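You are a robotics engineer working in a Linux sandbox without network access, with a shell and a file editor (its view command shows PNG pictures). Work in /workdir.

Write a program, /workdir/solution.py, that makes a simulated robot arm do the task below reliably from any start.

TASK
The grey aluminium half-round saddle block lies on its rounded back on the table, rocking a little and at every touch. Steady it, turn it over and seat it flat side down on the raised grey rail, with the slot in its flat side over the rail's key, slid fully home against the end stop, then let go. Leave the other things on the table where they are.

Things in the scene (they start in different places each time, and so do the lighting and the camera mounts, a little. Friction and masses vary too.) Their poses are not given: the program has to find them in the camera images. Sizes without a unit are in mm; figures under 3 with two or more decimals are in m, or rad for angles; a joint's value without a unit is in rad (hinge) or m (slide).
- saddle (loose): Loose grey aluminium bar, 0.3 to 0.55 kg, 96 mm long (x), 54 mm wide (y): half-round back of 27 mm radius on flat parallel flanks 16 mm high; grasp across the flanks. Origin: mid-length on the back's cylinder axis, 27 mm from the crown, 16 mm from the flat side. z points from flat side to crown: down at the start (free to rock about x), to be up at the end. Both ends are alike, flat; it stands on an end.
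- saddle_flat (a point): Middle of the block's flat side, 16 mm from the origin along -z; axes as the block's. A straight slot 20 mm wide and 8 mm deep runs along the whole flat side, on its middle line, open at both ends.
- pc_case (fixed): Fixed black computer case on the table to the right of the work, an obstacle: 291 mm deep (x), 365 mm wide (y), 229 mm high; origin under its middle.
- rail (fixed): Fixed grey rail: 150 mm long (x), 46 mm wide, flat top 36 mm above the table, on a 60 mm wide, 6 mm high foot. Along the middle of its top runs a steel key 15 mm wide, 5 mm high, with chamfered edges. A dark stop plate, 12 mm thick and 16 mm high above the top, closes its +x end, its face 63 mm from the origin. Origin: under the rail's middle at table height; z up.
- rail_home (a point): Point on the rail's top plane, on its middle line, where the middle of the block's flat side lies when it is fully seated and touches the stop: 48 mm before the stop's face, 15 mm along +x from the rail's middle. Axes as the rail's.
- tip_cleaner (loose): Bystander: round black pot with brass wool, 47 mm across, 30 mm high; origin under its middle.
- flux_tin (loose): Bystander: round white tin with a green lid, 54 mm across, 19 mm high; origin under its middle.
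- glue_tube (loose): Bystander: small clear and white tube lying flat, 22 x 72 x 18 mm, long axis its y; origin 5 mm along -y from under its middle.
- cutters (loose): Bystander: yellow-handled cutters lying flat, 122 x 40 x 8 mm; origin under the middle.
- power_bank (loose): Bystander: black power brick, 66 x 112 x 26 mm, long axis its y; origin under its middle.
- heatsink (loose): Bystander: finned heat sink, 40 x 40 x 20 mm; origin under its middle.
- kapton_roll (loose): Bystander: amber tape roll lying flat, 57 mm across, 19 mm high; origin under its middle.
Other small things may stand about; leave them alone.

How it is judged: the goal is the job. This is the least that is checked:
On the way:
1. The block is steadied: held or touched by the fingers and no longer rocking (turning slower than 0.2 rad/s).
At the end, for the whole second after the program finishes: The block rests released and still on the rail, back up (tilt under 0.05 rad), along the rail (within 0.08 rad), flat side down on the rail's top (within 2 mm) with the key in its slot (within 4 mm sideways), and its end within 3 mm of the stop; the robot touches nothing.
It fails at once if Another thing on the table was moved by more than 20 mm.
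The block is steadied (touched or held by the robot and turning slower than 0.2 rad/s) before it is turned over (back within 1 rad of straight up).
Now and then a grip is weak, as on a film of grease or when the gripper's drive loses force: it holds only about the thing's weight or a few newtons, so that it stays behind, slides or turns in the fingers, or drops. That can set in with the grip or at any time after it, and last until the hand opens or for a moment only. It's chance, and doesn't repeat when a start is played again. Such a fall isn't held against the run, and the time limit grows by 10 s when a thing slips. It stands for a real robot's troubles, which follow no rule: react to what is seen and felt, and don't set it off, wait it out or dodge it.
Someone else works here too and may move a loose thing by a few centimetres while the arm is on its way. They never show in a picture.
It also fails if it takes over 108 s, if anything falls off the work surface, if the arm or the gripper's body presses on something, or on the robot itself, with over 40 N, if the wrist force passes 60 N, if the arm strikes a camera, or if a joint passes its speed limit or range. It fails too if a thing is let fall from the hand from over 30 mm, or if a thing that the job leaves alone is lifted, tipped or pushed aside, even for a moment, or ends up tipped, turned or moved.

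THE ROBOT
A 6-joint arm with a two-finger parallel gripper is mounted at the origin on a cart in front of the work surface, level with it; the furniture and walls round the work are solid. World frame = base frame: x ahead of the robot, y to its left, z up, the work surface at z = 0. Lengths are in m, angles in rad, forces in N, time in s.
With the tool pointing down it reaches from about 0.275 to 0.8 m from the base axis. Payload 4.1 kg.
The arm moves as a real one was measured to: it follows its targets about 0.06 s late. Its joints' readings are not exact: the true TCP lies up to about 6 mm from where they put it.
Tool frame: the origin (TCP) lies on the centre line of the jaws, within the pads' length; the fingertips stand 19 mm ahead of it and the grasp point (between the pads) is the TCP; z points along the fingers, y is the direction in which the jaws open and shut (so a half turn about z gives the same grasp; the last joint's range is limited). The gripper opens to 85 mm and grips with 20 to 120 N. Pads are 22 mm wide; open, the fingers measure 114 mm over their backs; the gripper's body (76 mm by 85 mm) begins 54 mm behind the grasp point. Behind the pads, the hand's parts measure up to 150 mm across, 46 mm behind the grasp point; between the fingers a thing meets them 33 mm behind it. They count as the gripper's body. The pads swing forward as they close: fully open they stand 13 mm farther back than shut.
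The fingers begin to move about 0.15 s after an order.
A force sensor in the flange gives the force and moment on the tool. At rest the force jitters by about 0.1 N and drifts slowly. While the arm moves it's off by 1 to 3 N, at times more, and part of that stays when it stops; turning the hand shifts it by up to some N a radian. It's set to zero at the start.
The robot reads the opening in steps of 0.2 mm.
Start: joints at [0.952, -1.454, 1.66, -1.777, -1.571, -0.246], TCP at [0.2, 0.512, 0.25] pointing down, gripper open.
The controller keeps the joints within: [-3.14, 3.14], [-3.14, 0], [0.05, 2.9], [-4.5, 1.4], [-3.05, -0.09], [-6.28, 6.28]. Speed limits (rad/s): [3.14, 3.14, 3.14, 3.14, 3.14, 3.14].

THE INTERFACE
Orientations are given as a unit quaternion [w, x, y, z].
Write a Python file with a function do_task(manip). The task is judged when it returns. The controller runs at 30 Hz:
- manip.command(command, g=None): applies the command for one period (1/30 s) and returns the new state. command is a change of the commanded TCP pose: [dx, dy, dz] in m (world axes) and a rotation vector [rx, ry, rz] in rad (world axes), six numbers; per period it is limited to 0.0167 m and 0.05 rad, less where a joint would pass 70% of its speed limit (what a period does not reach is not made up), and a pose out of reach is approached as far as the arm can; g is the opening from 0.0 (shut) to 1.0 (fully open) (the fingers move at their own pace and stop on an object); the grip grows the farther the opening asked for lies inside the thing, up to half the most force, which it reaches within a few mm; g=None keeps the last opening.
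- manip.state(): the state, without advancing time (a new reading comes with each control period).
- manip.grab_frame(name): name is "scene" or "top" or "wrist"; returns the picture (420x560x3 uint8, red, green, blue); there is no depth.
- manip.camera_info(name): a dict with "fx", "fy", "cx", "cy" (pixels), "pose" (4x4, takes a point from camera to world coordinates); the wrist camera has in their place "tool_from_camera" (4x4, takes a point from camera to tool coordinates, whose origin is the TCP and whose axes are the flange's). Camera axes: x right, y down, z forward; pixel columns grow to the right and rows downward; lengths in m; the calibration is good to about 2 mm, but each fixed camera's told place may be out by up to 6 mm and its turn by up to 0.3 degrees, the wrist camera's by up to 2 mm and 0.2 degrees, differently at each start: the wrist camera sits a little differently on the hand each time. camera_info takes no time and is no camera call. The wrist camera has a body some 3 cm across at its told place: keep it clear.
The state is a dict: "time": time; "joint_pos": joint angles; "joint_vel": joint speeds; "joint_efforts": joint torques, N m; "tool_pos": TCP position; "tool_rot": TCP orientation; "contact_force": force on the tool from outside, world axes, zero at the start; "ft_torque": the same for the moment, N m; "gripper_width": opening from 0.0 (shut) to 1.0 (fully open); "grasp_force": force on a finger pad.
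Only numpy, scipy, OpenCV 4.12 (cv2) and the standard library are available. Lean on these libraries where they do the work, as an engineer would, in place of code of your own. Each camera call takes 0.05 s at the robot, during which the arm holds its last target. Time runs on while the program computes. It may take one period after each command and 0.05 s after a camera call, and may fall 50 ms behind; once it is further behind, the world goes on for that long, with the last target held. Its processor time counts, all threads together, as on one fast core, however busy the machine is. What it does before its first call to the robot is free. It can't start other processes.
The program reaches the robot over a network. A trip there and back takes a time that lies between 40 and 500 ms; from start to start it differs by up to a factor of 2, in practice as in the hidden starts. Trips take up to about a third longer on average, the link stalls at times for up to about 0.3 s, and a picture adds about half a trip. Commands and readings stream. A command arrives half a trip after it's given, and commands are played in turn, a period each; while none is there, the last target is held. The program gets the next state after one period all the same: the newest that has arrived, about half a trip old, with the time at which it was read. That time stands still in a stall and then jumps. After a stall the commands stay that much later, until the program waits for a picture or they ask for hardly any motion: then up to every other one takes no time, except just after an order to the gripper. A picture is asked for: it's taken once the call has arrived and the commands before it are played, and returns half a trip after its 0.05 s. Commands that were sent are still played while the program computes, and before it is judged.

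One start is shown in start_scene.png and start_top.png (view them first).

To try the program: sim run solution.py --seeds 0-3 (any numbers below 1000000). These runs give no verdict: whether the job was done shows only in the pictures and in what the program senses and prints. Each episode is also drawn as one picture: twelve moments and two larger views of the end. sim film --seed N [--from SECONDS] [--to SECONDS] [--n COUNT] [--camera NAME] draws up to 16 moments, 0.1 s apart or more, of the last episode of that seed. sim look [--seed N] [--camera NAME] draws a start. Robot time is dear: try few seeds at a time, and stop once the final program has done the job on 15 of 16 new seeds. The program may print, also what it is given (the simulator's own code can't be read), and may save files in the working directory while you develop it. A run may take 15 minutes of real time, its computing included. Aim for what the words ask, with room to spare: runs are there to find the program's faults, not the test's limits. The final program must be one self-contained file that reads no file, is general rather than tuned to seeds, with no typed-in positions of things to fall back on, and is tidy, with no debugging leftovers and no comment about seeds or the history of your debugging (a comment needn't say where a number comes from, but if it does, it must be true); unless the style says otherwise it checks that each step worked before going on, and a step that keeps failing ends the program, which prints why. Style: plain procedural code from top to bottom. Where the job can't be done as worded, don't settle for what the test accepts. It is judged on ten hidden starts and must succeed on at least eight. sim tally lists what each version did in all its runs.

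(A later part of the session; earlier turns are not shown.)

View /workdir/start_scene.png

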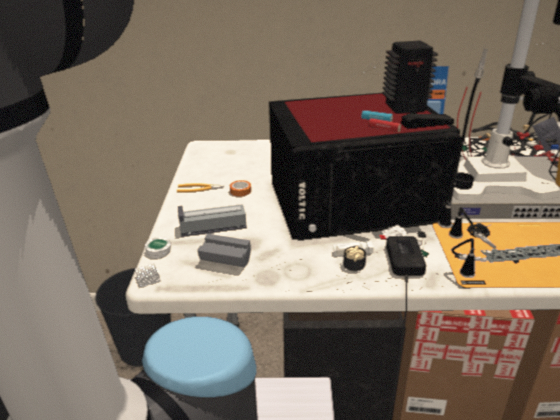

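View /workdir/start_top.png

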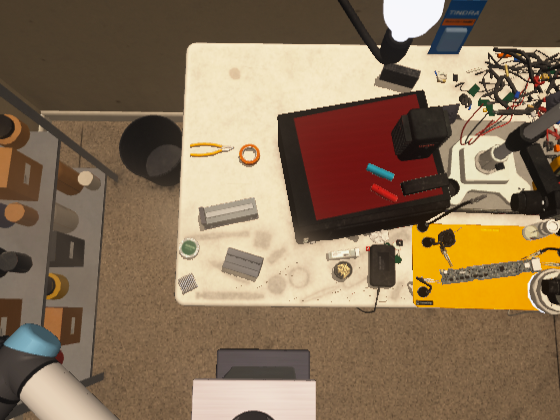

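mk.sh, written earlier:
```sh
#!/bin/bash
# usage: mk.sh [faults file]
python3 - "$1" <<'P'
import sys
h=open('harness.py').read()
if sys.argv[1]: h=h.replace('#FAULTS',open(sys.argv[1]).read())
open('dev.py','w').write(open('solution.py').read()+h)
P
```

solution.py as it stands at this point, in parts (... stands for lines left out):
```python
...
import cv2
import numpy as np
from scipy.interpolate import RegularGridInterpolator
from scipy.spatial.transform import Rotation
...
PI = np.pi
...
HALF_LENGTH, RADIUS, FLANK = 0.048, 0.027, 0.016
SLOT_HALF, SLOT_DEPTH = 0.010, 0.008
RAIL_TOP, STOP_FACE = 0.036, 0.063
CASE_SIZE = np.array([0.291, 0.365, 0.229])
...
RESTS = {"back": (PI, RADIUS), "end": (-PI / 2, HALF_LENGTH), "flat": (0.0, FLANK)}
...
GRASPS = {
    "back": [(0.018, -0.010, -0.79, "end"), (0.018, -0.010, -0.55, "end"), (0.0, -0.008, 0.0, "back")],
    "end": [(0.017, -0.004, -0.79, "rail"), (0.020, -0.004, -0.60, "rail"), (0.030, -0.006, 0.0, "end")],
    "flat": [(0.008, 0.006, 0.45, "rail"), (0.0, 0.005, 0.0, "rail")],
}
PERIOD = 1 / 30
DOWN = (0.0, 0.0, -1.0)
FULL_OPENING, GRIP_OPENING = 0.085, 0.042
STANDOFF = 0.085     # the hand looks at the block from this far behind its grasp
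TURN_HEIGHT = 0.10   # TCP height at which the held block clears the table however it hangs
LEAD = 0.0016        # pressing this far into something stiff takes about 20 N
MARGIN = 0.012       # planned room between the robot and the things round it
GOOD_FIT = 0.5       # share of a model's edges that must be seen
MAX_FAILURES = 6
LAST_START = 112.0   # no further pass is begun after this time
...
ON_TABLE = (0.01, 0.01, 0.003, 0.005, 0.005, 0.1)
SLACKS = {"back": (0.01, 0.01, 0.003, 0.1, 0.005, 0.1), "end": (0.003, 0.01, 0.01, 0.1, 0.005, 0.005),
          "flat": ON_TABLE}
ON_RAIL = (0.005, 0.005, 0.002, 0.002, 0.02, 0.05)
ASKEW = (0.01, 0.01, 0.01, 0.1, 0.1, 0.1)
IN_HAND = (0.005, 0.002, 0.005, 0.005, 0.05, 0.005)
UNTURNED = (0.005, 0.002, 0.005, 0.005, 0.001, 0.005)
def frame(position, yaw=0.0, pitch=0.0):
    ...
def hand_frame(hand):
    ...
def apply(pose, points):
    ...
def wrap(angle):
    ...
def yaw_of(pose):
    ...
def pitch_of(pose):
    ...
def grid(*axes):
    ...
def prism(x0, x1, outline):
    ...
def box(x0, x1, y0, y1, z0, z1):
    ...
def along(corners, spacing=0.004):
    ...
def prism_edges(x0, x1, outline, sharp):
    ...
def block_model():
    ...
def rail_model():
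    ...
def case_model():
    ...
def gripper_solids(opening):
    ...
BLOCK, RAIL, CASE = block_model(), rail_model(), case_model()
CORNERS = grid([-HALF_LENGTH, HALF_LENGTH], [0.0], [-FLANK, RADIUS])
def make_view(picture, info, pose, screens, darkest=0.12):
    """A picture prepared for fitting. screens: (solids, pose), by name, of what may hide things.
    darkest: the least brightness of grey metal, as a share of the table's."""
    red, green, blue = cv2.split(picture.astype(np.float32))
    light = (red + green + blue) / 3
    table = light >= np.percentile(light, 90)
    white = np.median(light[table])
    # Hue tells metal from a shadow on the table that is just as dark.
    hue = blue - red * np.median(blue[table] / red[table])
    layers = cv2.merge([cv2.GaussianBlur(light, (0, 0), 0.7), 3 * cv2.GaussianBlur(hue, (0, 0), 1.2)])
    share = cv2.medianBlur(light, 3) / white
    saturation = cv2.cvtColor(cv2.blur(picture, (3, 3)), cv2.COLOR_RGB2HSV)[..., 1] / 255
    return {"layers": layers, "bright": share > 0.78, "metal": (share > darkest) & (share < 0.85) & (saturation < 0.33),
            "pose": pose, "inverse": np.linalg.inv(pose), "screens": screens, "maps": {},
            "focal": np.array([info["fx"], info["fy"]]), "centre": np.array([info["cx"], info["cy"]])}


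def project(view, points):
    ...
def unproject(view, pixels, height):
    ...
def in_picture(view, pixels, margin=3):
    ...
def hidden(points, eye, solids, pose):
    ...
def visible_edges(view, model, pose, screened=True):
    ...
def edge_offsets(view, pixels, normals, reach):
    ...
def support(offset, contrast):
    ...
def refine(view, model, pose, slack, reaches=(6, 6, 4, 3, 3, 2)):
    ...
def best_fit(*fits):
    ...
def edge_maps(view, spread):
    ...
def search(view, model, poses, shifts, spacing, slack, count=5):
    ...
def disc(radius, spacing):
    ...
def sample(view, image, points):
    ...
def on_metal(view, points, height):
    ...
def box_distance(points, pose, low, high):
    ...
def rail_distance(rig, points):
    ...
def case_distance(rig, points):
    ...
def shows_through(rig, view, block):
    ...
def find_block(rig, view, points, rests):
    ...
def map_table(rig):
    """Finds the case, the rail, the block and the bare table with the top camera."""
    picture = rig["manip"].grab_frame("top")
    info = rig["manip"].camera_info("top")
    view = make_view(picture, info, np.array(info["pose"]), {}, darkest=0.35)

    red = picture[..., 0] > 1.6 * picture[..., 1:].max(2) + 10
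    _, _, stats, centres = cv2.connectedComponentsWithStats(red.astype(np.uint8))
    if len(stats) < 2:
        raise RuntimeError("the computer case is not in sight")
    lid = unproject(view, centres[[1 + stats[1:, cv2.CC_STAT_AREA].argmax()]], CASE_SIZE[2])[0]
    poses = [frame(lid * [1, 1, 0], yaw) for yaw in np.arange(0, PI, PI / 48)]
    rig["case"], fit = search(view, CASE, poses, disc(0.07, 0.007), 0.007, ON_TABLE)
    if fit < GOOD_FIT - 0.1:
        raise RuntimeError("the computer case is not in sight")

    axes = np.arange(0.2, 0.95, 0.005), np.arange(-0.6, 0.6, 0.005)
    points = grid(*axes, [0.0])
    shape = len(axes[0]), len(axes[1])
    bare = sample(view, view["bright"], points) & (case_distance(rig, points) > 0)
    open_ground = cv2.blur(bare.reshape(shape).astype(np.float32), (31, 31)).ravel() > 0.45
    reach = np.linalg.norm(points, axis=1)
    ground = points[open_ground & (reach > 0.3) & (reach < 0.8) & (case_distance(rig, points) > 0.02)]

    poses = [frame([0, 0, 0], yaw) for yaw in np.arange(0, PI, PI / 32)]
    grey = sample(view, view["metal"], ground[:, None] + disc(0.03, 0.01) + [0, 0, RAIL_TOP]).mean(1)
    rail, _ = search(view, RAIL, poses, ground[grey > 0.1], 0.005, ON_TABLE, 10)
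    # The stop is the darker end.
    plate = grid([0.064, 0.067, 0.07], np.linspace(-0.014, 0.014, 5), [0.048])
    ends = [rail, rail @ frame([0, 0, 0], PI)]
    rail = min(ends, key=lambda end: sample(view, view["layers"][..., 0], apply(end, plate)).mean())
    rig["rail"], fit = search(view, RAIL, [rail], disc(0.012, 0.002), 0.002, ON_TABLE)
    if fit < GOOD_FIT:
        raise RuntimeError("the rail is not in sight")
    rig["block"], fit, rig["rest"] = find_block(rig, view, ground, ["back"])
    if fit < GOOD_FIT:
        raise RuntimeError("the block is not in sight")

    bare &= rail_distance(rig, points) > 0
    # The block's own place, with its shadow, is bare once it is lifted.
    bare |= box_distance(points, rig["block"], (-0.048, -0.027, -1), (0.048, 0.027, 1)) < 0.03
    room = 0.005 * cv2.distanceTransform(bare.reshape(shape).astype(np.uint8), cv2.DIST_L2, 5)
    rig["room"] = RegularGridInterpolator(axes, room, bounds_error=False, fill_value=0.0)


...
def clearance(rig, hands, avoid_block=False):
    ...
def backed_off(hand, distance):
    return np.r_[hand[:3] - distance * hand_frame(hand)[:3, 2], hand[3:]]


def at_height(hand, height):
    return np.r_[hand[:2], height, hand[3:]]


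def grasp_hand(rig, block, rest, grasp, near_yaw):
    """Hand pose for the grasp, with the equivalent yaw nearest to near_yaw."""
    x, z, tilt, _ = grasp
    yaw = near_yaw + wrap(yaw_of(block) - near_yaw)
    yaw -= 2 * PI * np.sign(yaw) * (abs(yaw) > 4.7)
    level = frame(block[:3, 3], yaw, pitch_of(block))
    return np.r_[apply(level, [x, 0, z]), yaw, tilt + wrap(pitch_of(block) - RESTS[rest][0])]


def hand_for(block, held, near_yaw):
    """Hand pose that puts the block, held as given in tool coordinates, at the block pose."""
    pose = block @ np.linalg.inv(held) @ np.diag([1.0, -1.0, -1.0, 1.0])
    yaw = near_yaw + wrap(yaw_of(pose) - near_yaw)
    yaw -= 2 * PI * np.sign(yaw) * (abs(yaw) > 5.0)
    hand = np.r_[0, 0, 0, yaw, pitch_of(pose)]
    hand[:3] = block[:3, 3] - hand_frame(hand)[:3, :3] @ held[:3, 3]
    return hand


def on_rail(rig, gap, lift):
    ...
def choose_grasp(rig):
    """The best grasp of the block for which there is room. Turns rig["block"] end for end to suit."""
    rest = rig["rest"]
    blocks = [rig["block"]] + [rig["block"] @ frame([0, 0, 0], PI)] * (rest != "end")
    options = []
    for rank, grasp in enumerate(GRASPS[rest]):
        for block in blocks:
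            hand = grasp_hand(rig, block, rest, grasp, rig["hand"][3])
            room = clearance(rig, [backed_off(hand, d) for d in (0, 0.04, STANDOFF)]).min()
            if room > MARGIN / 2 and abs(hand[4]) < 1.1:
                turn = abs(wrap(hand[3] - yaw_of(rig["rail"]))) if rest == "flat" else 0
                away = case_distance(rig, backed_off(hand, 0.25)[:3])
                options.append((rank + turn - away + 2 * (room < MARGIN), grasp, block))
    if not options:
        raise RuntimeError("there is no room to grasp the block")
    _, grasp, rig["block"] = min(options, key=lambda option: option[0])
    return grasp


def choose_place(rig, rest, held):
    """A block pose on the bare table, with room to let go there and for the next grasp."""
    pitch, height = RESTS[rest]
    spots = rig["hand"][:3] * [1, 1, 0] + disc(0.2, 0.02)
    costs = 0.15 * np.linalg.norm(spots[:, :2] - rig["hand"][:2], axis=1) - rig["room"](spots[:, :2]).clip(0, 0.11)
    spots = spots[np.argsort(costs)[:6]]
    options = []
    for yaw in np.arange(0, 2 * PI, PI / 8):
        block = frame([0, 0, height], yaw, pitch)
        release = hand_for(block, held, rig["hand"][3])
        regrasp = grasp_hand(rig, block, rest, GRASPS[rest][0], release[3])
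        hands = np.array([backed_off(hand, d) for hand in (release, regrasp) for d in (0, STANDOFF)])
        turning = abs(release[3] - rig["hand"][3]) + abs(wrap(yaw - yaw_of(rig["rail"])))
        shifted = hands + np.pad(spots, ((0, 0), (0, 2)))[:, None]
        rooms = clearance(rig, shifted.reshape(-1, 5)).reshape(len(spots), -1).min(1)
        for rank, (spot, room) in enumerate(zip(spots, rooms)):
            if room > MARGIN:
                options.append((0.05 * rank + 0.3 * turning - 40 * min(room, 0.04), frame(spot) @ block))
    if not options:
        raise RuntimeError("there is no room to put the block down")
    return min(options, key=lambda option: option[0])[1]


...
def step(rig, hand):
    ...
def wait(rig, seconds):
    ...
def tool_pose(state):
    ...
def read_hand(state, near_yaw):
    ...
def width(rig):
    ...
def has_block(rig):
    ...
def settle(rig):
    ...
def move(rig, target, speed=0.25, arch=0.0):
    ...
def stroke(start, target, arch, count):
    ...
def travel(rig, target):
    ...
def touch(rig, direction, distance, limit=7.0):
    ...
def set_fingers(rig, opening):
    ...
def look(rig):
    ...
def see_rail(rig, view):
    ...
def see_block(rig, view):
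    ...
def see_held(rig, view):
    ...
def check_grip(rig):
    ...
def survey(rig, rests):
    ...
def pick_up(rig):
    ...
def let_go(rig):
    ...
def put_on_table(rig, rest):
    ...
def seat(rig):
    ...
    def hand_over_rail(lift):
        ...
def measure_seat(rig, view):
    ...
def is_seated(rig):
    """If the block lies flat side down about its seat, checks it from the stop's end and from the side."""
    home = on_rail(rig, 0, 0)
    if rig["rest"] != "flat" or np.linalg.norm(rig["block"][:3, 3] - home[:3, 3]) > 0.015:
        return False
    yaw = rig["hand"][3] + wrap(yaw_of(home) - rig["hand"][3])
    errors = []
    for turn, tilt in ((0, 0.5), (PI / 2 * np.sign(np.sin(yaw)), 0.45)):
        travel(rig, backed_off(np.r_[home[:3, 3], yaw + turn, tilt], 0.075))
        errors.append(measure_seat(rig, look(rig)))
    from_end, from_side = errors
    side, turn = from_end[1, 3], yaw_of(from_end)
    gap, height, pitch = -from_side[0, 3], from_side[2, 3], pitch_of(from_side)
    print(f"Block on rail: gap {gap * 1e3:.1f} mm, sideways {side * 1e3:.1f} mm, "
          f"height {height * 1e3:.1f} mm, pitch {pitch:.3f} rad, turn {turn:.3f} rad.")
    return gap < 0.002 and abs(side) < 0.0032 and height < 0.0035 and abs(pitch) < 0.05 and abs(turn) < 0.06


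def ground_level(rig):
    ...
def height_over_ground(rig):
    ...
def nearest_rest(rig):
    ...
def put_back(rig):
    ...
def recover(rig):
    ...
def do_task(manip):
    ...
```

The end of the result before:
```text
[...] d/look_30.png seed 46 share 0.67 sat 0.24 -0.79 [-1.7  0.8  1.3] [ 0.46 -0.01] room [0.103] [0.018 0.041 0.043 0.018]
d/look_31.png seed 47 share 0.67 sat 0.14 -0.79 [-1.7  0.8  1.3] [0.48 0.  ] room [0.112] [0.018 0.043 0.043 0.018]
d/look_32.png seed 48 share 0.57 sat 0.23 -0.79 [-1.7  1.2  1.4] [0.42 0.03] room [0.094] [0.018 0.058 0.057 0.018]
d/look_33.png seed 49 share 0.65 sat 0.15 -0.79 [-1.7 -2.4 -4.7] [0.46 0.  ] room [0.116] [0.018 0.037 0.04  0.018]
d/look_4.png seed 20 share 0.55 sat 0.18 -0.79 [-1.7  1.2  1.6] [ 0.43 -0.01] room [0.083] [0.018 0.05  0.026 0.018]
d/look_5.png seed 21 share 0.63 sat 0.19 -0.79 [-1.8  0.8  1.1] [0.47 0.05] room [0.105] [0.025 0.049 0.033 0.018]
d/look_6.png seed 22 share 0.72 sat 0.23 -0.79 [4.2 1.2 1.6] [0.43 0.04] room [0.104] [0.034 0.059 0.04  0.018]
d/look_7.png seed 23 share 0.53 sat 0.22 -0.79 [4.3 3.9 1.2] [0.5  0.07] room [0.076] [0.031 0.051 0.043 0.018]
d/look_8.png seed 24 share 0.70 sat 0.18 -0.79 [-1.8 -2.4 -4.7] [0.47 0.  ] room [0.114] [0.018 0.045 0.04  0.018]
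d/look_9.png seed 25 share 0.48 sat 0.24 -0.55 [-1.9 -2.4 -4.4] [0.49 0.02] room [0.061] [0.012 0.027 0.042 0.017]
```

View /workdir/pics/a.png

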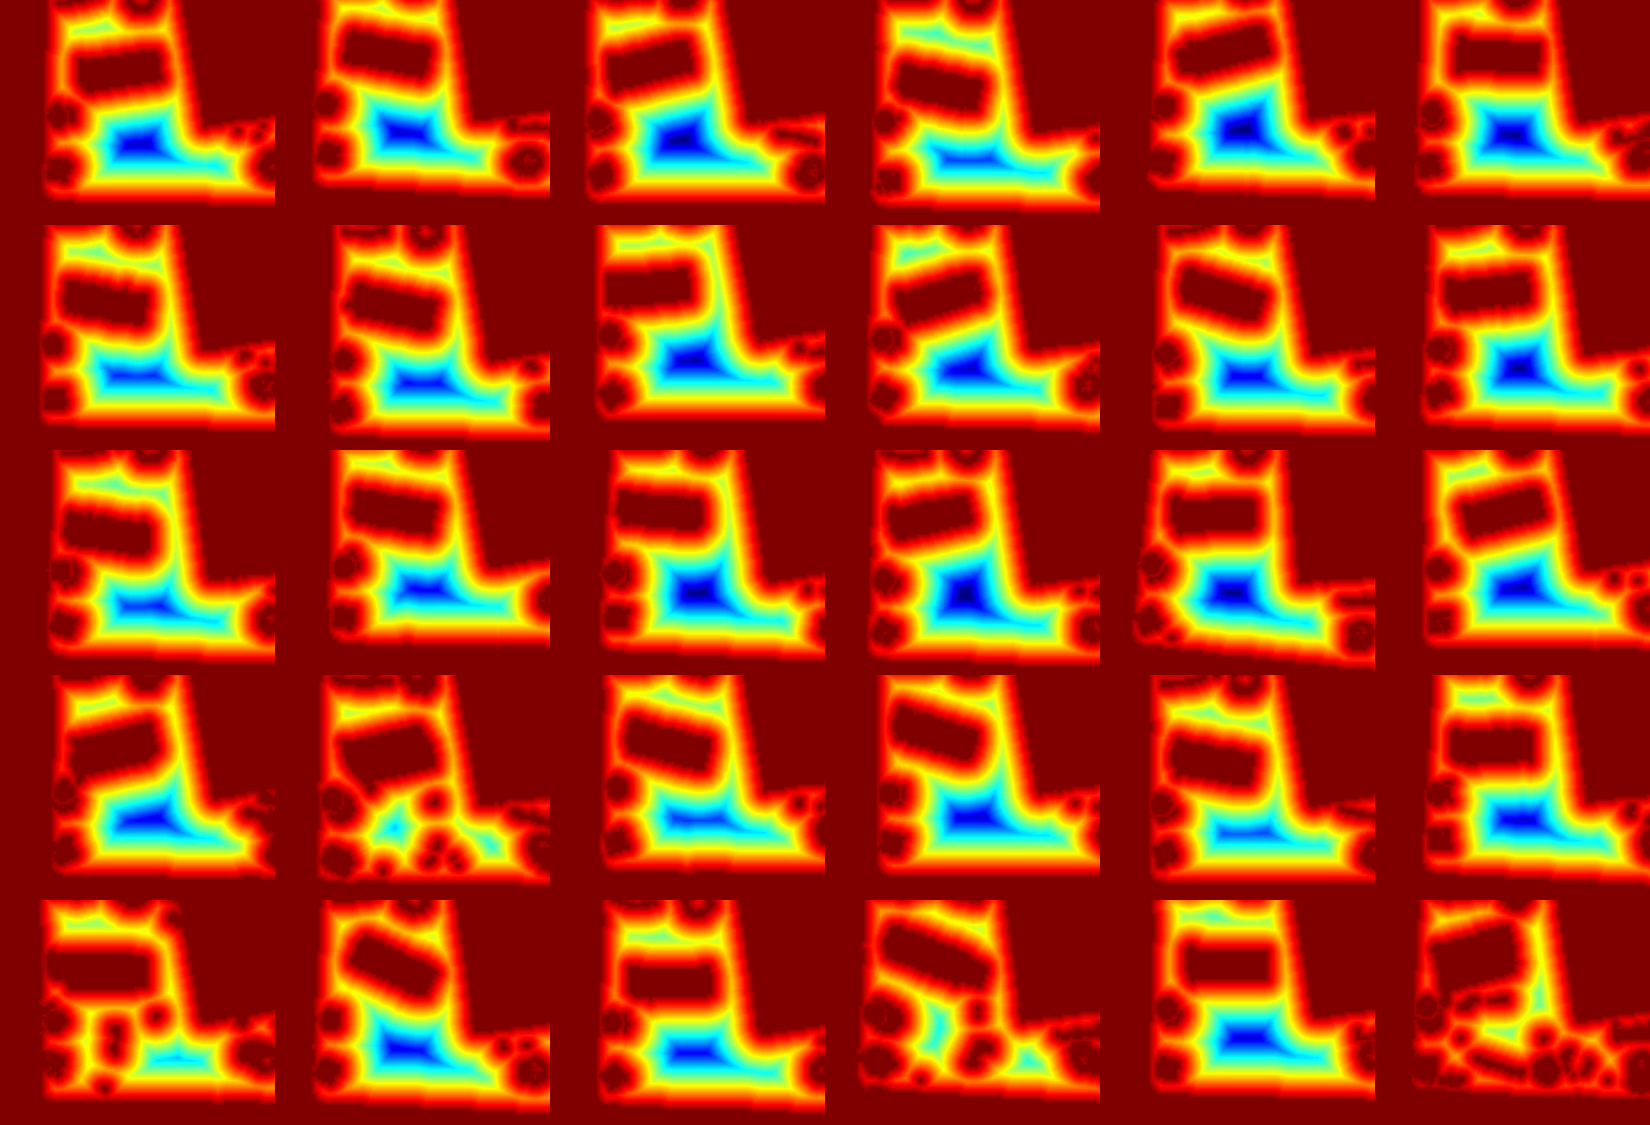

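```bash
cd /workdir; python3 - <<'E'
s=open('solution.py').read()
def sub(a,b):
    global s
    assert s.count(a)==1,(a,s.count(a)); s=s.replace(a,b)
sub('''"bright": share > 0.78, "metal": (share > darkest) & (share < 0.85) & (saturation < 0.33),''','''"brightness": share, "metal": (share > darkest) & (share < 0.85) & (saturation < 0.36),''')
sub('''    bare = sample(view, view["bright"], points)''','''    # Stains on the table are pale and soft-edged; things are dark or have sharp edges.
    smooth = cv2.morphologyEx(view["brightness"], cv2.MORPH_GRADIENT, np.ones((3, 3))) < 0.19
    bare = sample(view, (view["brightness"] > 0.58) & smooth, points)''')
sub("darkest=0.35","darkest=0.33")
sub(".ravel() > 0.45",".ravel() > 0.38")
open('solution.py','w').write(s)
E
sed -i "s/^out=\[\]/out=[]; items+=[('d\/look_00.png',pickle.load(open(f,'rb'))['shots'][0][1],d['info']['top']) for f in sorted(glob.glob('d\/r_*'))[-6:]]/" t9.py; python3 t9.py | cut -c15-
```

View /workdir/pics/a.png

```text
seed 26 share 0.73 sat 0.15 -0.79 [4.2 3.9 1.7] [0.47 0.03] room [0.114] [0.031 0.037 0.043 0.018]
seed 27 share 0.56 sat 0.20 -0.79 [4.3 3.9 1.4] [0.49 0.06] room [0.111] [0.033 0.049 0.047 0.018]
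seed 28 share 0.59 sat 0.10 -0.79 [4.3 3.9 1.8] [0.49 0.06] room [0.108] [0.035 0.046 0.046 0.018]
seed 29 share 0.62 sat 0.22 -0.79 [-1.9  1.2  1.4] [0.43 0.05] room [0.096] [0.023 0.057 0.052 0.018]
seed 30 share 0.56 sat 0.16 -0.79 [4.2 3.9 1.9] [0.48 0.05] room [0.109] [0.032 0.044 0.045 0.018]
seed 31 share 0.65 sat 0.21 -0.79 [4.2 3.9 1.5] [0.47 0.02] room [0.118] [0.029 0.036 0.042 0.018]
seed 32 share 0.67 sat 0.11 -0.79 [-1.8  1.2  1.4] [0.44 0.08] room [0.097] [0.029 0.059 0.049 0.018]
seed 33 share 0.61 sat 0.08 -0.79 [-1.9  1.2  1.4] [0.43 0.05] room [0.101] [0.022 0.06  0.039 0.018]
seed 34 share 0.67 sat 0.24 -0.79 [-1.9 -2.4 -4.6] [0.48 0.03] room [0.117] [0.024 0.05  0.043 0.018]
seed 35 share 0.73 sat 0.22 -0.79 [-1.7 -2.4 -4.4] [0.46 0.01] room [0.112] [0.018 0.031 0.041 0.018]
seed 36 share 0.65 sat 0.23 -0.79 [4.2 1.2 1.3] [0.44 0.04] room [0.103] [0.03  0.059 0.043 0.018]
seed 37 share 0.66 sat 0.20 -0.79 [4.2 3.9 1.7] [0.47 0.03] room [0.115] [0.032 0.035 0.043 0.018]
seed 38 share 0.68 sat 0.19 -0.79 [-1.8  1.2  1.4] [0.44 0.04] room [0.105] [0.019 0.056 0.051 0.018]
seed 39 share 0.71 sat 0.22 -0.79 [-1.9 -2.4 -4.9] [0.47 0.01] room [0.11] [0.029 0.047 0.041 0.018]
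seed 40 share 0.69 sat 0.19 -0.79 [-1.8 -2.4 -4.8] [0.47 0.01] room [0.124] [0.027 0.04  0.041 0.018]
seed 41 share 0.66 sat 0.23 -0.79 [-1.9 -2.4 -4.5] [0.47 0.03] room [0.124] [0.023 0.036 0.043 0.018]
seed 42 share 0.67 sat 0.16 -0.79 [-1.9 -2.4 -4.7] [0.48 0.06] room [0.109] [0.031 0.038 0.047 0.018]
seed 43 share 0.69 sat 0.23 -0.79 [4.3 3.9 1.8] [0.46 0.01] room [0.115] [0.025 0.042 0.04  0.018]
seed 44 share 0.55 sat 0.22 -0.79 [4.2 3.9 1.8] [ 0.45 -0.01] room [0.107] [0.031 0.038 0.039 0.018]
seed 45 share 0.50 sat 0.20 -0.79 [-1.8  1.2  1.8] [0.44 0.07] room [0.082] [0.028 0.055 0.039 0.018]
seed 46 share 0.69 sat 0.24 -0.79 [-1.7  0.8  1.3] [ 0.47 -0.01] room [0.095] [0.018 0.041 0.039 0.018]
seed 47 share 0.67 sat 0.14 -0.79 [-1.8  0.8  1.3] [0.48 0.  ] room [0.105] [0.018 0.042 0.042 0.018]
seed 48 share 0.57 sat 0.23 -0.79 [-1.7  1.2  1.4] [0.42 0.03] room [0.089] [0.018 0.058 0.055 0.018]
seed 49 share 0.65 sat 0.15 -0.79 [-1.7 -2.4 -4.7] [0.46 0.  ] room [0.111] [0.018 0.037 0.04  0.018]
eed 20 share 0.55 sat 0.18 -0.79 [-1.7  0.8  1.6] [ 0.45 -0.01] room [0.083] [0.018 0.03  0.026 0.018]
eed 21 share 0.63 sat 0.19 -0.79 [-1.8  0.8  1.1] [0.47 0.05] room [0.101] [0.025 0.049 0.033 0.018]
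eed 22 share 0.72 sat 0.23 -0.79 [4.2 1.2 1.6] [0.43 0.06] room [0.09] [0.034 0.056 0.039 0.018]
eed 23 share 0.53 sat 0.22 -0.79 [4.3 3.9 1.2] [0.5  0.07] room [0.076] [0.029 0.058 0.043 0.018]
eed 24 share 0.70 sat 0.18 -0.79 [-1.8 -2.4 -4.7] [0.47 0.  ] room [0.114] [0.018 0.045 0.04  0.018]
eed 25 share 0.48 sat 0.24 -0.79 [-1.9 -2.4 -4.4] [0.51 0.06] room [0.077] [0.015 0.046 0.046 0.018]
seed 16 share 0.69 sat 0.22 -0.79 [-1.8  0.8  1.3] [0.46 0.01] room [0.117] [0.025 0.049 0.041 0.018]
seed 16 share 0.69 sat 0.21 -0.79 [4.3 4.3 1.8] [0.44 0.06] room [0.105] [0.03  0.046 0.03  0.018]
seed 16 share 0.68 sat 0.16 -0.79 [4.2 3.9 1.4] [0.49 0.06] room [0.106] [0.033 0.053 0.046 0.018]
seed 16 share 0.60 sat 0.19 -0.79 [-1.8 -2.4 -4.4] [0.48 0.07] room [0.11] [0.026 0.038 0.048 0.018]
seed 16 share 0.62 sat 0.21 -0.79 [-1.7 -2.4 -4.5] [0.49 0.02] room [0.116] [0.021 0.054 0.042 0.018]
seed 16 share 0.74 sat 0.22 -0.79 [-1.7 -2.4 -4.3] [0.45 0.01] room [0.114] [0.019 0.033 0.04  0.018]
```

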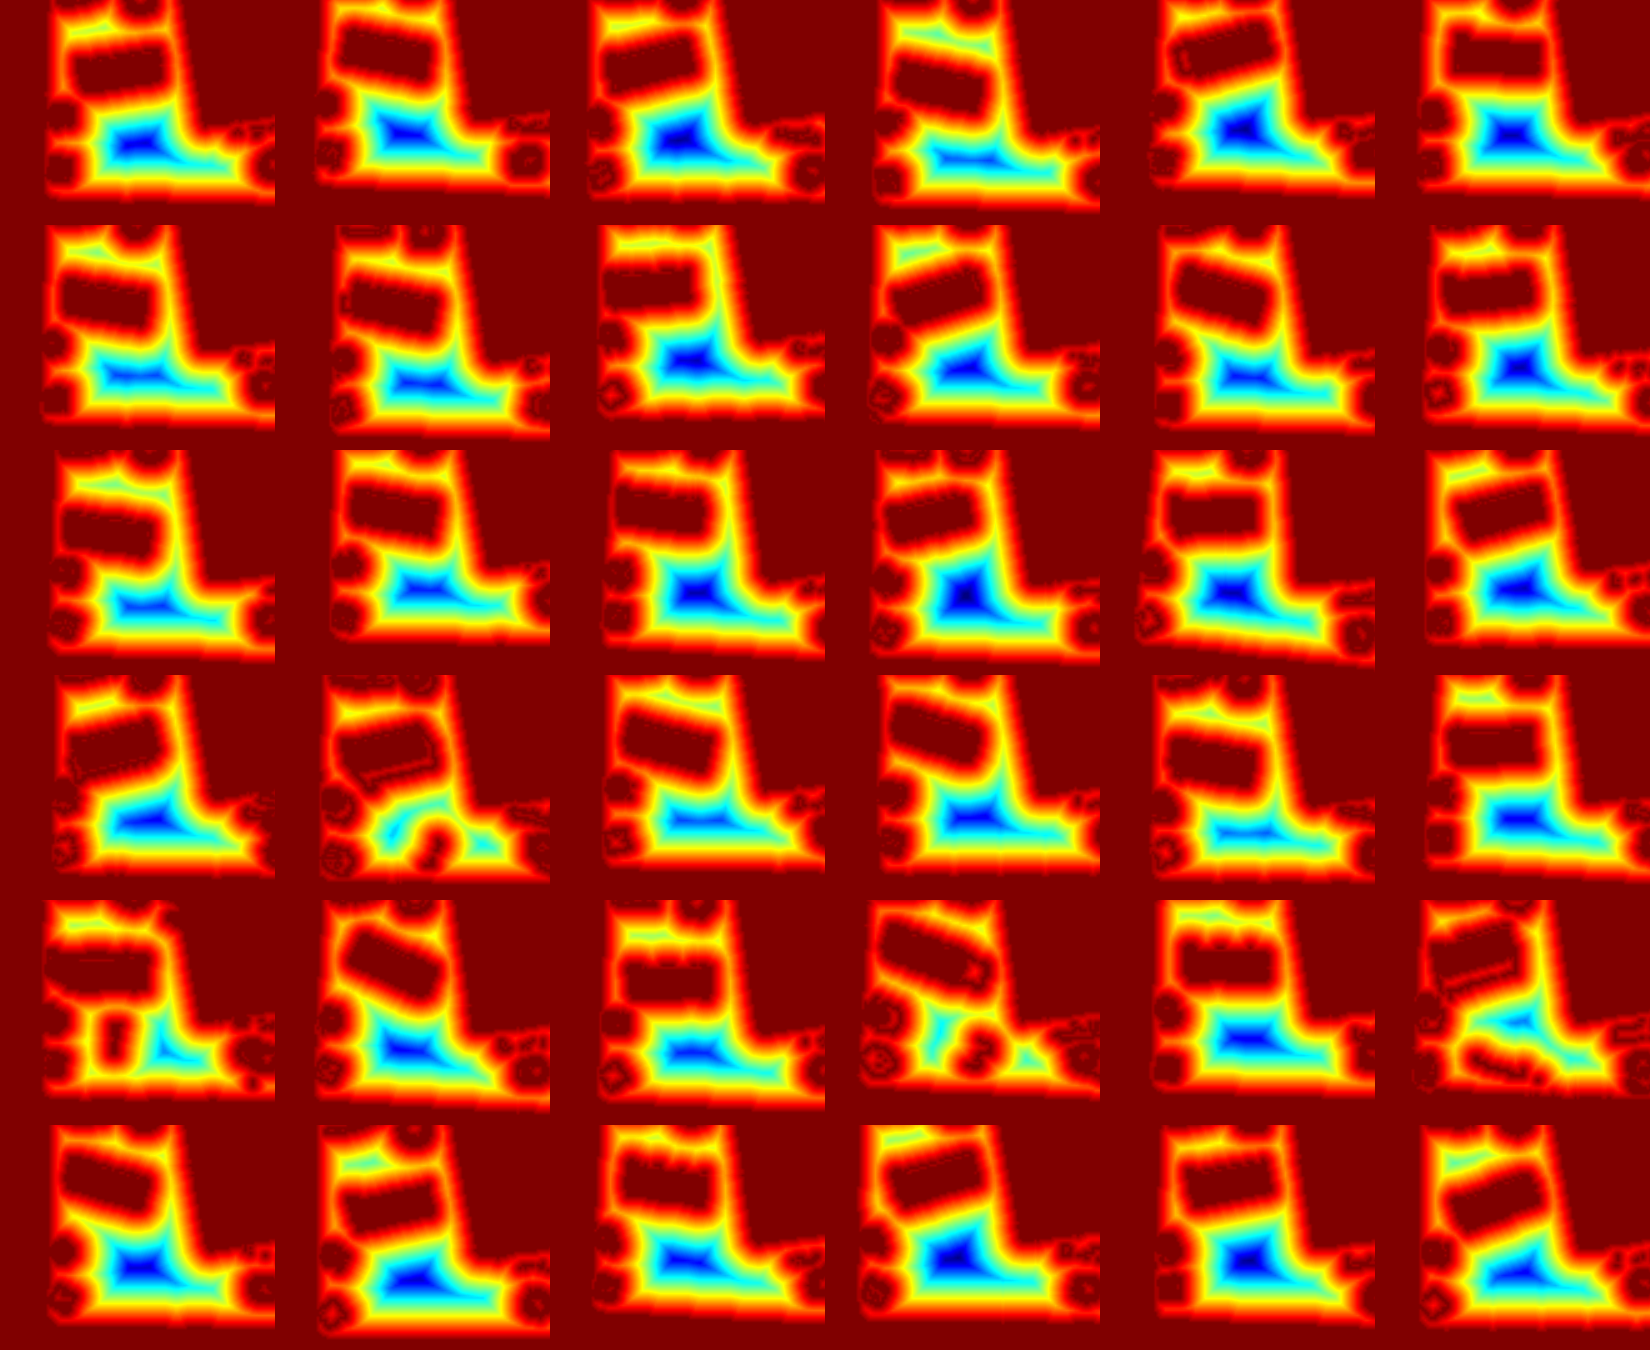

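```bash
cd /workdir; python3 - <<'E'
s=open('solution.py').read()
def sub(a,b):
    global s
    assert s.count(a)==1,(a,s.count(a)); s=s.replace(a,b)
sub('''    bare |= box_distance(points, rig["block"], (-0.048, -0.027, -1), (0.048, 0.027, 1)) < 0.03
''','''    to_block = box_distance(points, rig["block"], (-HALF_LENGTH, -RADIUS, -1), (HALF_LENGTH, RADIUS, 1))
    patches = cv2.connectedComponents((~bare).reshape(shape).astype(np.uint8))[1].ravel()
    far_reaching = np.isin(patches, patches[to_block > 0.06])
    bare |= (to_block < 0.025) | (np.isin(patches, patches[to_block < 0.01]) & ~far_reaching)
''')
sub('''def grasp_hand(rig, block, rest, grasp, near_yaw):
    """Hand pose for the grasp, with the equivalent yaw nearest to near_yaw."""
    x, z, tilt, _ = grasp
    yaw = near_yaw + wrap(yaw_of(block) - near_yaw)
    yaw -= 2 * PI * np.sign(yaw) * (abs(yaw) > 4.7)
''','''def turned_to(yaw, from_yaw):
    """The yaw, reached the short way round unless a large turn would wind the last joint too far."""
    yaw = from_yaw + wrap(yaw - from_yaw)
    return yaw - 2 * PI * np.sign(yaw) * (abs(yaw) > 4.9 and abs(yaw - from_yaw) > 0.5)


def grasp_hand(block, rest, grasp, from_yaw):
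    """Hand pose for the grasp of the block."""
    x, z, tilt, _ = grasp
    yaw = turned_to(yaw_of(block), from_yaw)
''')
s=s.replace("grasp_hand(rig, ","grasp_hand(")
sub('''def hand_for(block, held, near_yaw):''','''def hand_for(block, held, from_yaw):''')
sub('''    yaw = near_yaw + wrap(yaw_of(pose) - near_yaw)
    yaw -= 2 * PI * np.sign(yaw) * (abs(yaw) > 5.0)
    hand = np.r_[0, 0, 0, yaw, pitch_of(pose)]''','''    hand = np.r_[0, 0, 0, turned_to(yaw_of(pose), from_yaw), pitch_of(pose)]''')
sub('''    yaw = rig["hand"][3] + wrap(yaw_of(home) - rig["hand"][3])
    errors = []
    for turn, tilt in ((0, 0.5), (PI / 2 * np.sign(np.sin(yaw)), 0.45)):
        travel(rig, backed_off(np.r_[home[:3, 3], yaw + turn, tilt], 0.075))''','''    errors = []
    for turn in (0, PI / 2 * np.sign(home[1, 0])):
        yaw = turned_to(yaw_of(home) + turn, rig["hand"][3])
        travel(rig, backed_off(np.r_[home[:3, 3], yaw, 0.47], 0.075))''')
sub('''abs(wrap(yaw - yaw_of(rig["rail"])))
        shifted''','''abs(turned_to(yaw_of(rig["rail"]), release[3]) - release[3])
        shifted''')
open('solution.py','w').write(s)
E
sed -i 's/grasp_hand(rig,/grasp_hand(/g' t9.py; python3 t9.py | grep -E 'eed (20|23|25|45) '
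cat > brief.sh <<'E'
cut -c1-140 $1 | grep -v -e choose_ -e drawn -e printed: -e see_rail -e 'map_table' | awk '/see_held|see_block|measure_seat/{ if (match($0,/fit [0-9.]+/)) {f=substr($0,RSTART+4,4); if (f+0>=0.7 && !($0 ~ /see_held\(.....? *(inf|[3-9]\.|[0-9][0-9]\.)/)) next} } {print}'
E
./mk.sh;  sim run dev.py --seeds 4,6,8,20,23,25 > o1.txt; bash brief.sh o1.txt; grep see_rail o1.txt | sed 's/.*fit//' | sort | head -5
```

```text
d/look_29.png seed 45 share 0.50 sat 0.20 -0.79 [-1.8 -2.4 -4.5] [ 0.44 -0.01] room [0.108] [0.028 0.029 0.028 0.018]
d/look_4.png seed 20 share 0.55 sat 0.18 -0.79 [-1.7 -2.4 -4.7] [0.47 0.03] room [0.099] [0.018 0.039 0.043 0.018]
d/look_7.png seed 23 share 0.53 sat 0.22 -0.79 [4.3 3.9 1.2] [0.5  0.07] room [0.076] [0.029 0.058 0.043 0.018]
d/look_9.png seed 25 share 0.48 sat 0.24 -0.79 [-1.9 -2.4 -4.4] [0.49 0.04] room [0.108] [0.028 0.048 0.044 0.018]
seed 4: ran (50.1 s, 1.3 s of it while the program computed)
  peaks (forces smoothed over 0.04 s; joint_speed as a share of its limit): {'wrist_N': 16.6, 'joint_speed': 0.46}
       4.8 survey(4.4s) back[436.6 23.8 25.5 | y66.5 p179.9 r-3.6] fit 0.93
      21.1 touch(3.0s) True blk [464.5 20.2 48.7 | y-135.0 p-90.0 r-0.1] rel rail [-29.5 146.3 0.2 | y121.5 p-90.0 r-0.1]
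      40.3 touch(1.9s) True blk [602.0 72.3 53.8 | y103.3 p-0.0 r-0.1] rel rail [-6.0 0.0 3.2 | y-0.0 p-0.0 r-0.1]
      42.8 touch(2.4s) True blk [600.2 80.0 54.8 | y103.3 p-0.0 r-0.1] rel rail [1.9 0.0 4.2 | y-0.0 p-0.0 r-0.1]
    Block on rail: gap 0.1 mm, sideways 0.3 mm, height -0.2 mm, pitch 0.008 rad, turn -0.009 rad.
    The block is seated.
    /workdir/d/r_92169670.pkl
seed 6: ran (47.74 s, 1.4 s of it while the program computed)
  peaks (forces smoothed over 0.04 s; joint_speed as a share of its limit): {'wrist_N': 15.91, 'joint_speed': 0.48}
       4.8 survey(4.5s) back[467.2 40.2 27.9 | y70.0 p179.9 r-1.7] fit 0.93
      20.0 touch(2.1s) True blk [473.7 40.7 51.2 | y-135.0 p-90.0 r-0.0] rel rail [-59.5 129.7 -0.2 | y139.6 p-90.0 r-0.0]
      38.5 touch(1.5s) True blk [607.4 81.8 56.5 | y85.1 p-0.0 r-0.1] rel rail [-6.0 0.0 3.3 | y-0.0 p-0.0 r-0.1]
      40.8 touch(2.1s) True blk [608.1 89.6 57.5 | y85.1 p-0.0 r-0.1] rel rail [1.8 0.0 4.3 | y-0.0 p-0.0 r-0.1]
    Block on rail: gap 0.0 mm, sideways 0.3 mm, height -0.2 mm, pitch 0.007 rad, turn -0.010 rad.
    The block is seated.
    /workdir/d/r_92169799.pkl
seed 8: ran (45.53 s, 1.42 s of it while the program computed)
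  peaks (forces smoothed over 0.04 s; joint_speed as a share of its limit): {'wrist_N': 17.76, 'joint_speed': 0.48}; upsets: ['saddle was mo
       4.7 survey(4.5s) back[465.7 21.4 27.8 | y79.5 p180.0 r0.3] fit 0.92
      16.6 see_held(0.0s) 3.0 [8.2 -0.5 20.7 | y-179.9 p45.3 r0.1] fit 0.80 w52.7 g71
      19.2 touch(1.9s) True blk [451.4 1.1 50.2 | y-135.0 p-90.0 r-0.1] rel rail [-18.4 157.4 -0.5 | y112.7 p-90.0 r-0.1]
      36.9 touch(1.5s) True blk [593.7 69.9 55.4 | y112.3 p-0.0 r0.0] rel rail [-6.0 -0.0 2.7 | y0.0 p-0.0 r0.0]
      38.7 touch(1.7s) True blk [590.8 76.9 56.4 | y112.3 p-0.0 r0.0] rel rail [1.5 -0.0 3.7 | y0.0 p-0.0 r0.0]
    Block on rail: gap -0.0 mm, sideways 0.2 mm, height 0.2 mm, pitch 0.002 rad, turn -0.005 rad.
    The block is seated.
    /workdir/d/r_92169659.pkl
seed 20: ran (46.33 s, 1.48 s of it while the program computed)
  peaks (forces smoothed over 0.04 s; joint_speed as a share of its limit): {'wrist_N': 20.24, 'joint_speed': 0.49}
       5.0 survey(4.8s) back[444.1 -15.3 28.4 | y84.7 p-180.0 r0.1] fit 0.89
      21.2 touch(1.6s) True blk [447.9 44.2 51.1 | y67.5 p-90.0 r-0.1] rel rail [-48.0 146.5 2.5 | y-24.6 p-90.0 r-0.1]
      37.6 touch(1.4s) True blk [593.3 88.7 55.5 | y91.9 p-0.0 r-0.0] rel rail [-6.0 -0.0 2.7 | y-0.0 p-0.0 r-0.0]
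      39.5 touch(1.8s) True blk [593.0 96.3 56.5 | y91.9 p-0.0 r-0.0] rel rail [1.6 -0.0 3.7 | y-0.0 p-0.0 r-0.0]
      44.8 measure_seat(0.0s) [0.1 1.4 0.0 | y-0.3 p0.4 r0.0] fit 0.67
    Block on rail: gap -0.1 mm, sideways 0.4 mm, height 0.0 mm, pitch 0.007 rad, turn -0.012 rad.
    The block is seated.
    /workdir/d/r_92169596.pkl
seed 23: ran (51.3 s, 1.61 s of it while the program computed)
  peaks (forces smoothed over 0.04 s; joint_speed as a share of its limit): {'wrist_N': 22.09, 'joint_speed': 0.46}
       5.0 survey(4.6s) back[452.6 62.6 28.2 | y67.2 p-180.0 r-0.4] fit 0.85
      23.2 touch(2.3s) True blk [442.3 62.7 52.4 | y67.5 p-90.0 r-0.2] rel rail [-91.5 157.3 3.1 | y-5.9 p-90.0 r-0.2]
      41.4 touch(2.0s) True blk [616.2 99.3 56.3 | y73.2 p0.0 r-0.0] rel rail [-6.0 -0.0 2.3 | y0.0 p0.0 r-0.0]
      44.0 touch(2.4s) True blk [618.5 106.7 57.3 | y73.2 p0.0 r-0.0] rel rail [1.8 0.0 3.3 | y0.0 p0.0 r-0.0]
    Block on rail: gap -0.5 mm, sideways 0.1 mm, height 0.8 mm, pitch 0.003 rad, turn -0.007 rad.
    The block is seated.
    /workdir/d/r_92170455.pkl
seed 25: ran (48.61 s, 1.47 s of it while the program computed)
  peaks (forces smoothed over 0.04 s; joint_speed as a share of its limit): {'wrist_N': 15.66, 'joint_speed': 0.48}
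       4.9 survey(4.6s) back[462.3 40.8 29.0 | y75.2 p179.9 r-1.3] fit 0.89
      20.3 touch(2.3s) True blk [451.2 -0.9 50.7 | y-135.0 p-90.0 r-0.1] rel rail [-51.6 199.5 2.3 | y114.5 p-90.0 r-0.1]
      39.4 touch(1.9s) True blk [622.6 107.7 55.6 | y110.2 p-0.0 r0.1] rel rail [-6.0 0.0 2.8 | y0.0 p-0.0 r0.1]
      41.5 touch(2.0s) True blk [620.1 114.6 56.6 | y110.2 p-0.0 r0.1] rel rail [1.3 0.0 3.8 | y0.0 p-0.0 r0.1]
    Block on rail: gap -0.5 mm, sideways 0.2 mm, height 0.4 mm, pitch -0.002 rad, turn -0.006 rad.
    The block is seated.
    /workdir/d/r_92170682.pkl
6 run
 0.76
 0.80
 0.80
 0.80
 0.80
```

```bash
cd /workdir; grep -A14 '^seed 8' o1.txt; grep drawn o1.txt
```

```text
seed 8: ran (45.53 s, 1.42 s of it while the program computed)
  peaks (forces smoothed over 0.04 s; joint_speed as a share of its limit): {'wrist_N': 17.76, 'joint_speed': 0.48}; upsets: ['saddle was moved 16 mm at 3.4 s']
  printed:
       0.2 map_table(0.2s) rail [597.2 56.3 0.0 | y111.3 p-0.0 r0.0] blk [450.9 7.5 27.0 | y79.7 p180.0 r-1.7] case [676.4 -262.8 -0.2 | y10.8 p-0.0 r0.0]
       4.7 see_rail(0.0s) [595.7 64.2 -1.3 | y112.3 p0.0 r0.0] fit 0.90
       4.7 survey(4.5s) back[465.7 21.4 27.8 | y79.5 p180.0 r0.3] fit 0.92
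       4.7 choose_grasp(0.0s) (0.018, -0.01, -0.79, 'end')
       9.2 see_block(0.0s) [467.8 23.2 25.6 | y-100.0 p-180.0 r2.1] fit 0.94
      10.3 see_block(0.0s) [468.3 23.4 25.6 | y-99.9 p180.0 r2.9] fit 0.93
      13.5 see_held(0.0s) 1.0 [5.8 -0.2 18.9 | y-179.9 p45.3 r0.1] fit 0.83 w52.9 g64
      13.5 choose_place(0.0s) [451.4 1.1 48.0 | y-135.0 p-90.0 r0.0]
      16.6 see_held(0.0s) 3.0 [8.2 -0.5 20.7 | y-179.9 p45.3 r0.1] fit 0.80 w52.7 g71
      19.2 touch(1.9s) True blk [451.4 1.1 50.2 | y-135.0 p-90.0 r-0.1] rel rail [-18.4 157.4 -0.5 | y112.7 p-90.0 r-0.1]
      20.7 choose_grasp(0.0s) (0.017, -0.004, -0.79, 'rail')
      23.1 see_block(0.0s) [448.4 -0.5 47.7 | y-134.8 p-90.0 r-0.2] fit 0.97
--
seed 8 drawn, picture: /workdir/pics/film_20_8.png
seed 20 drawn, picture: /workdir/pics/film_20_20.png
seed 23 drawn, picture: /workdir/pics/film_20_23.png
seed 25 drawn, picture: /workdir/pics/film_20_25.png
6 run
seed 4 drawn, picture: /workdir/pics/film_20_4.png
seed 6 drawn, picture: /workdir/pics/film_20_6.png
seed 8 drawn, picture: /workdir/pics/film_20_8.png
seed 20 drawn, picture: /workdir/pics/film_20_20.png
seed 23 drawn, picture: /workdir/pics/film_20_23.png
seed 25 drawn, picture: /workdir/pics/film_20_25.png
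```

```bash
cd /workdir; cat > fault.tpl <<'E'
_F=dict(n=0,t0=None,done=False)
def _trig(*a):
    _F['n']+=1
    if _F['n']==NTH and _F['t0'] is None: _F['t0']=_now()+DELAY; print('   >>> fault at %.1f'%_F['t0'])
_HOOKS['WHERE']=_trig
def _cmd(c,g):
    if _F['t0'] is not None and not _F['done'] and _now()>_F['t0']:
        if g>.99 or _now()>_F['t0']+DUR: _F['done']=True
        else: g=OPEN/85
    return c,g
_HOOKS['cmd']=_cmd
E
cat > f.sh <<'E'
# name where nth delay dur opening seed
sed "s/WHERE/$2/;s/NTH/$3/;s/DELAY/$4/;s/DUR/$5/;s/OPEN/$6/" fault.tpl > f_$1.txt; ./mk.sh f_$1.txt; cp dev.py dev_$1.py; sim run dev_$1.py --seeds $7 > o_$1.txt; echo "=== $@"; cut -c1-190 o_$1.txt | grep -v -e choose_g -e printed: -e see_rail -e map_table -e '^1 run' | awk '/>>>/{p=1} p||/^seed|peaks/'
E
bash f.sh a put_on_table 1 2.0 99 53.6 10; bash f.sh b seat 1 2.5 99 53.6 11
```

```text
=== a put_on_table 1 2.0 99 53.6 10
seed 10: ran (46.24 s, 1.39 s of it while the program computed)
  peaks (forces smoothed over 0.04 s; joint_speed as a share of its limit): {'wrist_N': 17.07, 'joint_speed': 0.49}
       >>> fault at 15.4
      13.4 choose_place(0.0s) [444.2 62.0 48.0 | y67.5 p-90.0 r0.0]
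      18.4 see_held(0.0s) 0.4 [6.0 -0.6 19.6 | y-179.9 p45.3 r0.1] fit 0.74 w53.7 g20
      20.8 touch(1.7s) True blk [444.2 62.0 51.0 | y67.5 p-90.0 r-0.2] rel rail [32.7 134.1 1.8 | y-44.7 p-90.0 r-0.2]
      24.7 see_block(0.0s) [444.5 64.5 46.2 | y65.8 p-90.1 r-0.2] fit 0.96
      25.9 see_block(0.0s) [444.8 64.4 45.5 | y65.5 p-90.1 r-0.2] fit 0.96
      29.1 see_held(0.0s) 1.3 [-15.1 -1.2 9.3 | y180.0 p135.3 r0.0] fit 0.83 w52.7 g65
      32.2 see_held(0.0s) 0.1 [-15.1 -1.1 9.3 | y179.9 p135.3 r-0.0] fit 0.82 w52.7 g65
      33.7 see_held(0.0s) 0.7 [-14.8 -1.1 8.7 | y179.9 p135.3 r-0.0] fit 0.78 w52.7 g65
      35.2 see_held(0.0s) 0.5 [-15.2 -1.2 9.1 | y179.9 p135.3 r-0.0] fit 0.76 w52.7 g65
      37.6 touch(1.7s) True blk [585.6 72.0 54.6 | y112.0 p-0.0 r0.1] rel rail [-6.0 -0.0 2.5 | y0.0 p-0.0 r0.1]
      39.4 touch(1.7s) True blk [582.9 78.6 55.6 | y112.0 p-0.0 r0.1] rel rail [1.2 -0.0 3.5 | y0.0 p-0.0 r0.1]
      42.1 measure_seat(0.0s) [1.5 0.2 1.9 | y-0.4 p-0.1 r-0.0] fit 0.90
      44.7 measure_seat(0.0s) [0.1 1.1 0.1 | y-0.6 p0.4 r0.0] fit 0.74
    Block on rail: gap -0.1 mm, sideways 0.2 mm, height 0.1 mm, pitch 0.007 rad, turn -0.008 rad.
    The block is seated.
    /workdir/d/r_92171936.pkl
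seed 10 drawn, picture: /workdir/pics/film_21_10.png
=== b seat 1 2.5 99 53.6 11
seed 11: ran (48.03 s, 1.43 s of it while the program computed)
  peaks (forces smoothed over 0.04 s; joint_speed as a share of its limit): {'wrist_N': 20.76, 'joint_speed': 0.46}
       >>> fault at 33.0
      33.3 see_held(0.0s) 0.1 [-14.9 0.7 9.1 | y-179.9 p135.3 r0.0] fit 0.82 w52.6 g65
      35.3 see_held(0.0s) 0.4 [-14.9 0.5 8.8 | y-179.9 p135.3 r0.0] fit 0.80 w53.7 g7
      36.7 see_held(0.0s) 0.0 [-14.9 0.5 8.8 | y-179.9 p135.3 r0.0] fit 0.79 w53.7 g7
      39.1 touch(1.7s) True blk [613.4 68.1 55.9 | y71.7 p-0.0 r-0.1] rel rail [-6.0 0.0 2.5 | y-0.0 p-0.0 r-0.1]
      41.1 touch(1.9s) True blk [615.8 75.2 56.9 | y71.7 p-0.0 r-0.1] rel rail [1.4 0.0 3.5 | y-0.0 p-0.0 r-0.1]
      43.9 measure_seat(0.0s) [1.4 -0.1 2.3 | y-0.0 p-0.7 r-0.0] fit 0.92
      46.5 measure_seat(0.0s) [-0.5 0.3 -0.1 | y-0.6 p0.4 r0.0] fit 0.75
    Block on rail: gap 0.5 mm, sideways -0.1 mm, height -0.1 mm, pitch 0.006 rad, turn -0.001 rad.
    The block is seated.
    /workdir/d/r_92172770.pkl
seed 11 drawn, picture: /workdir/pics/film_22_11.png
```

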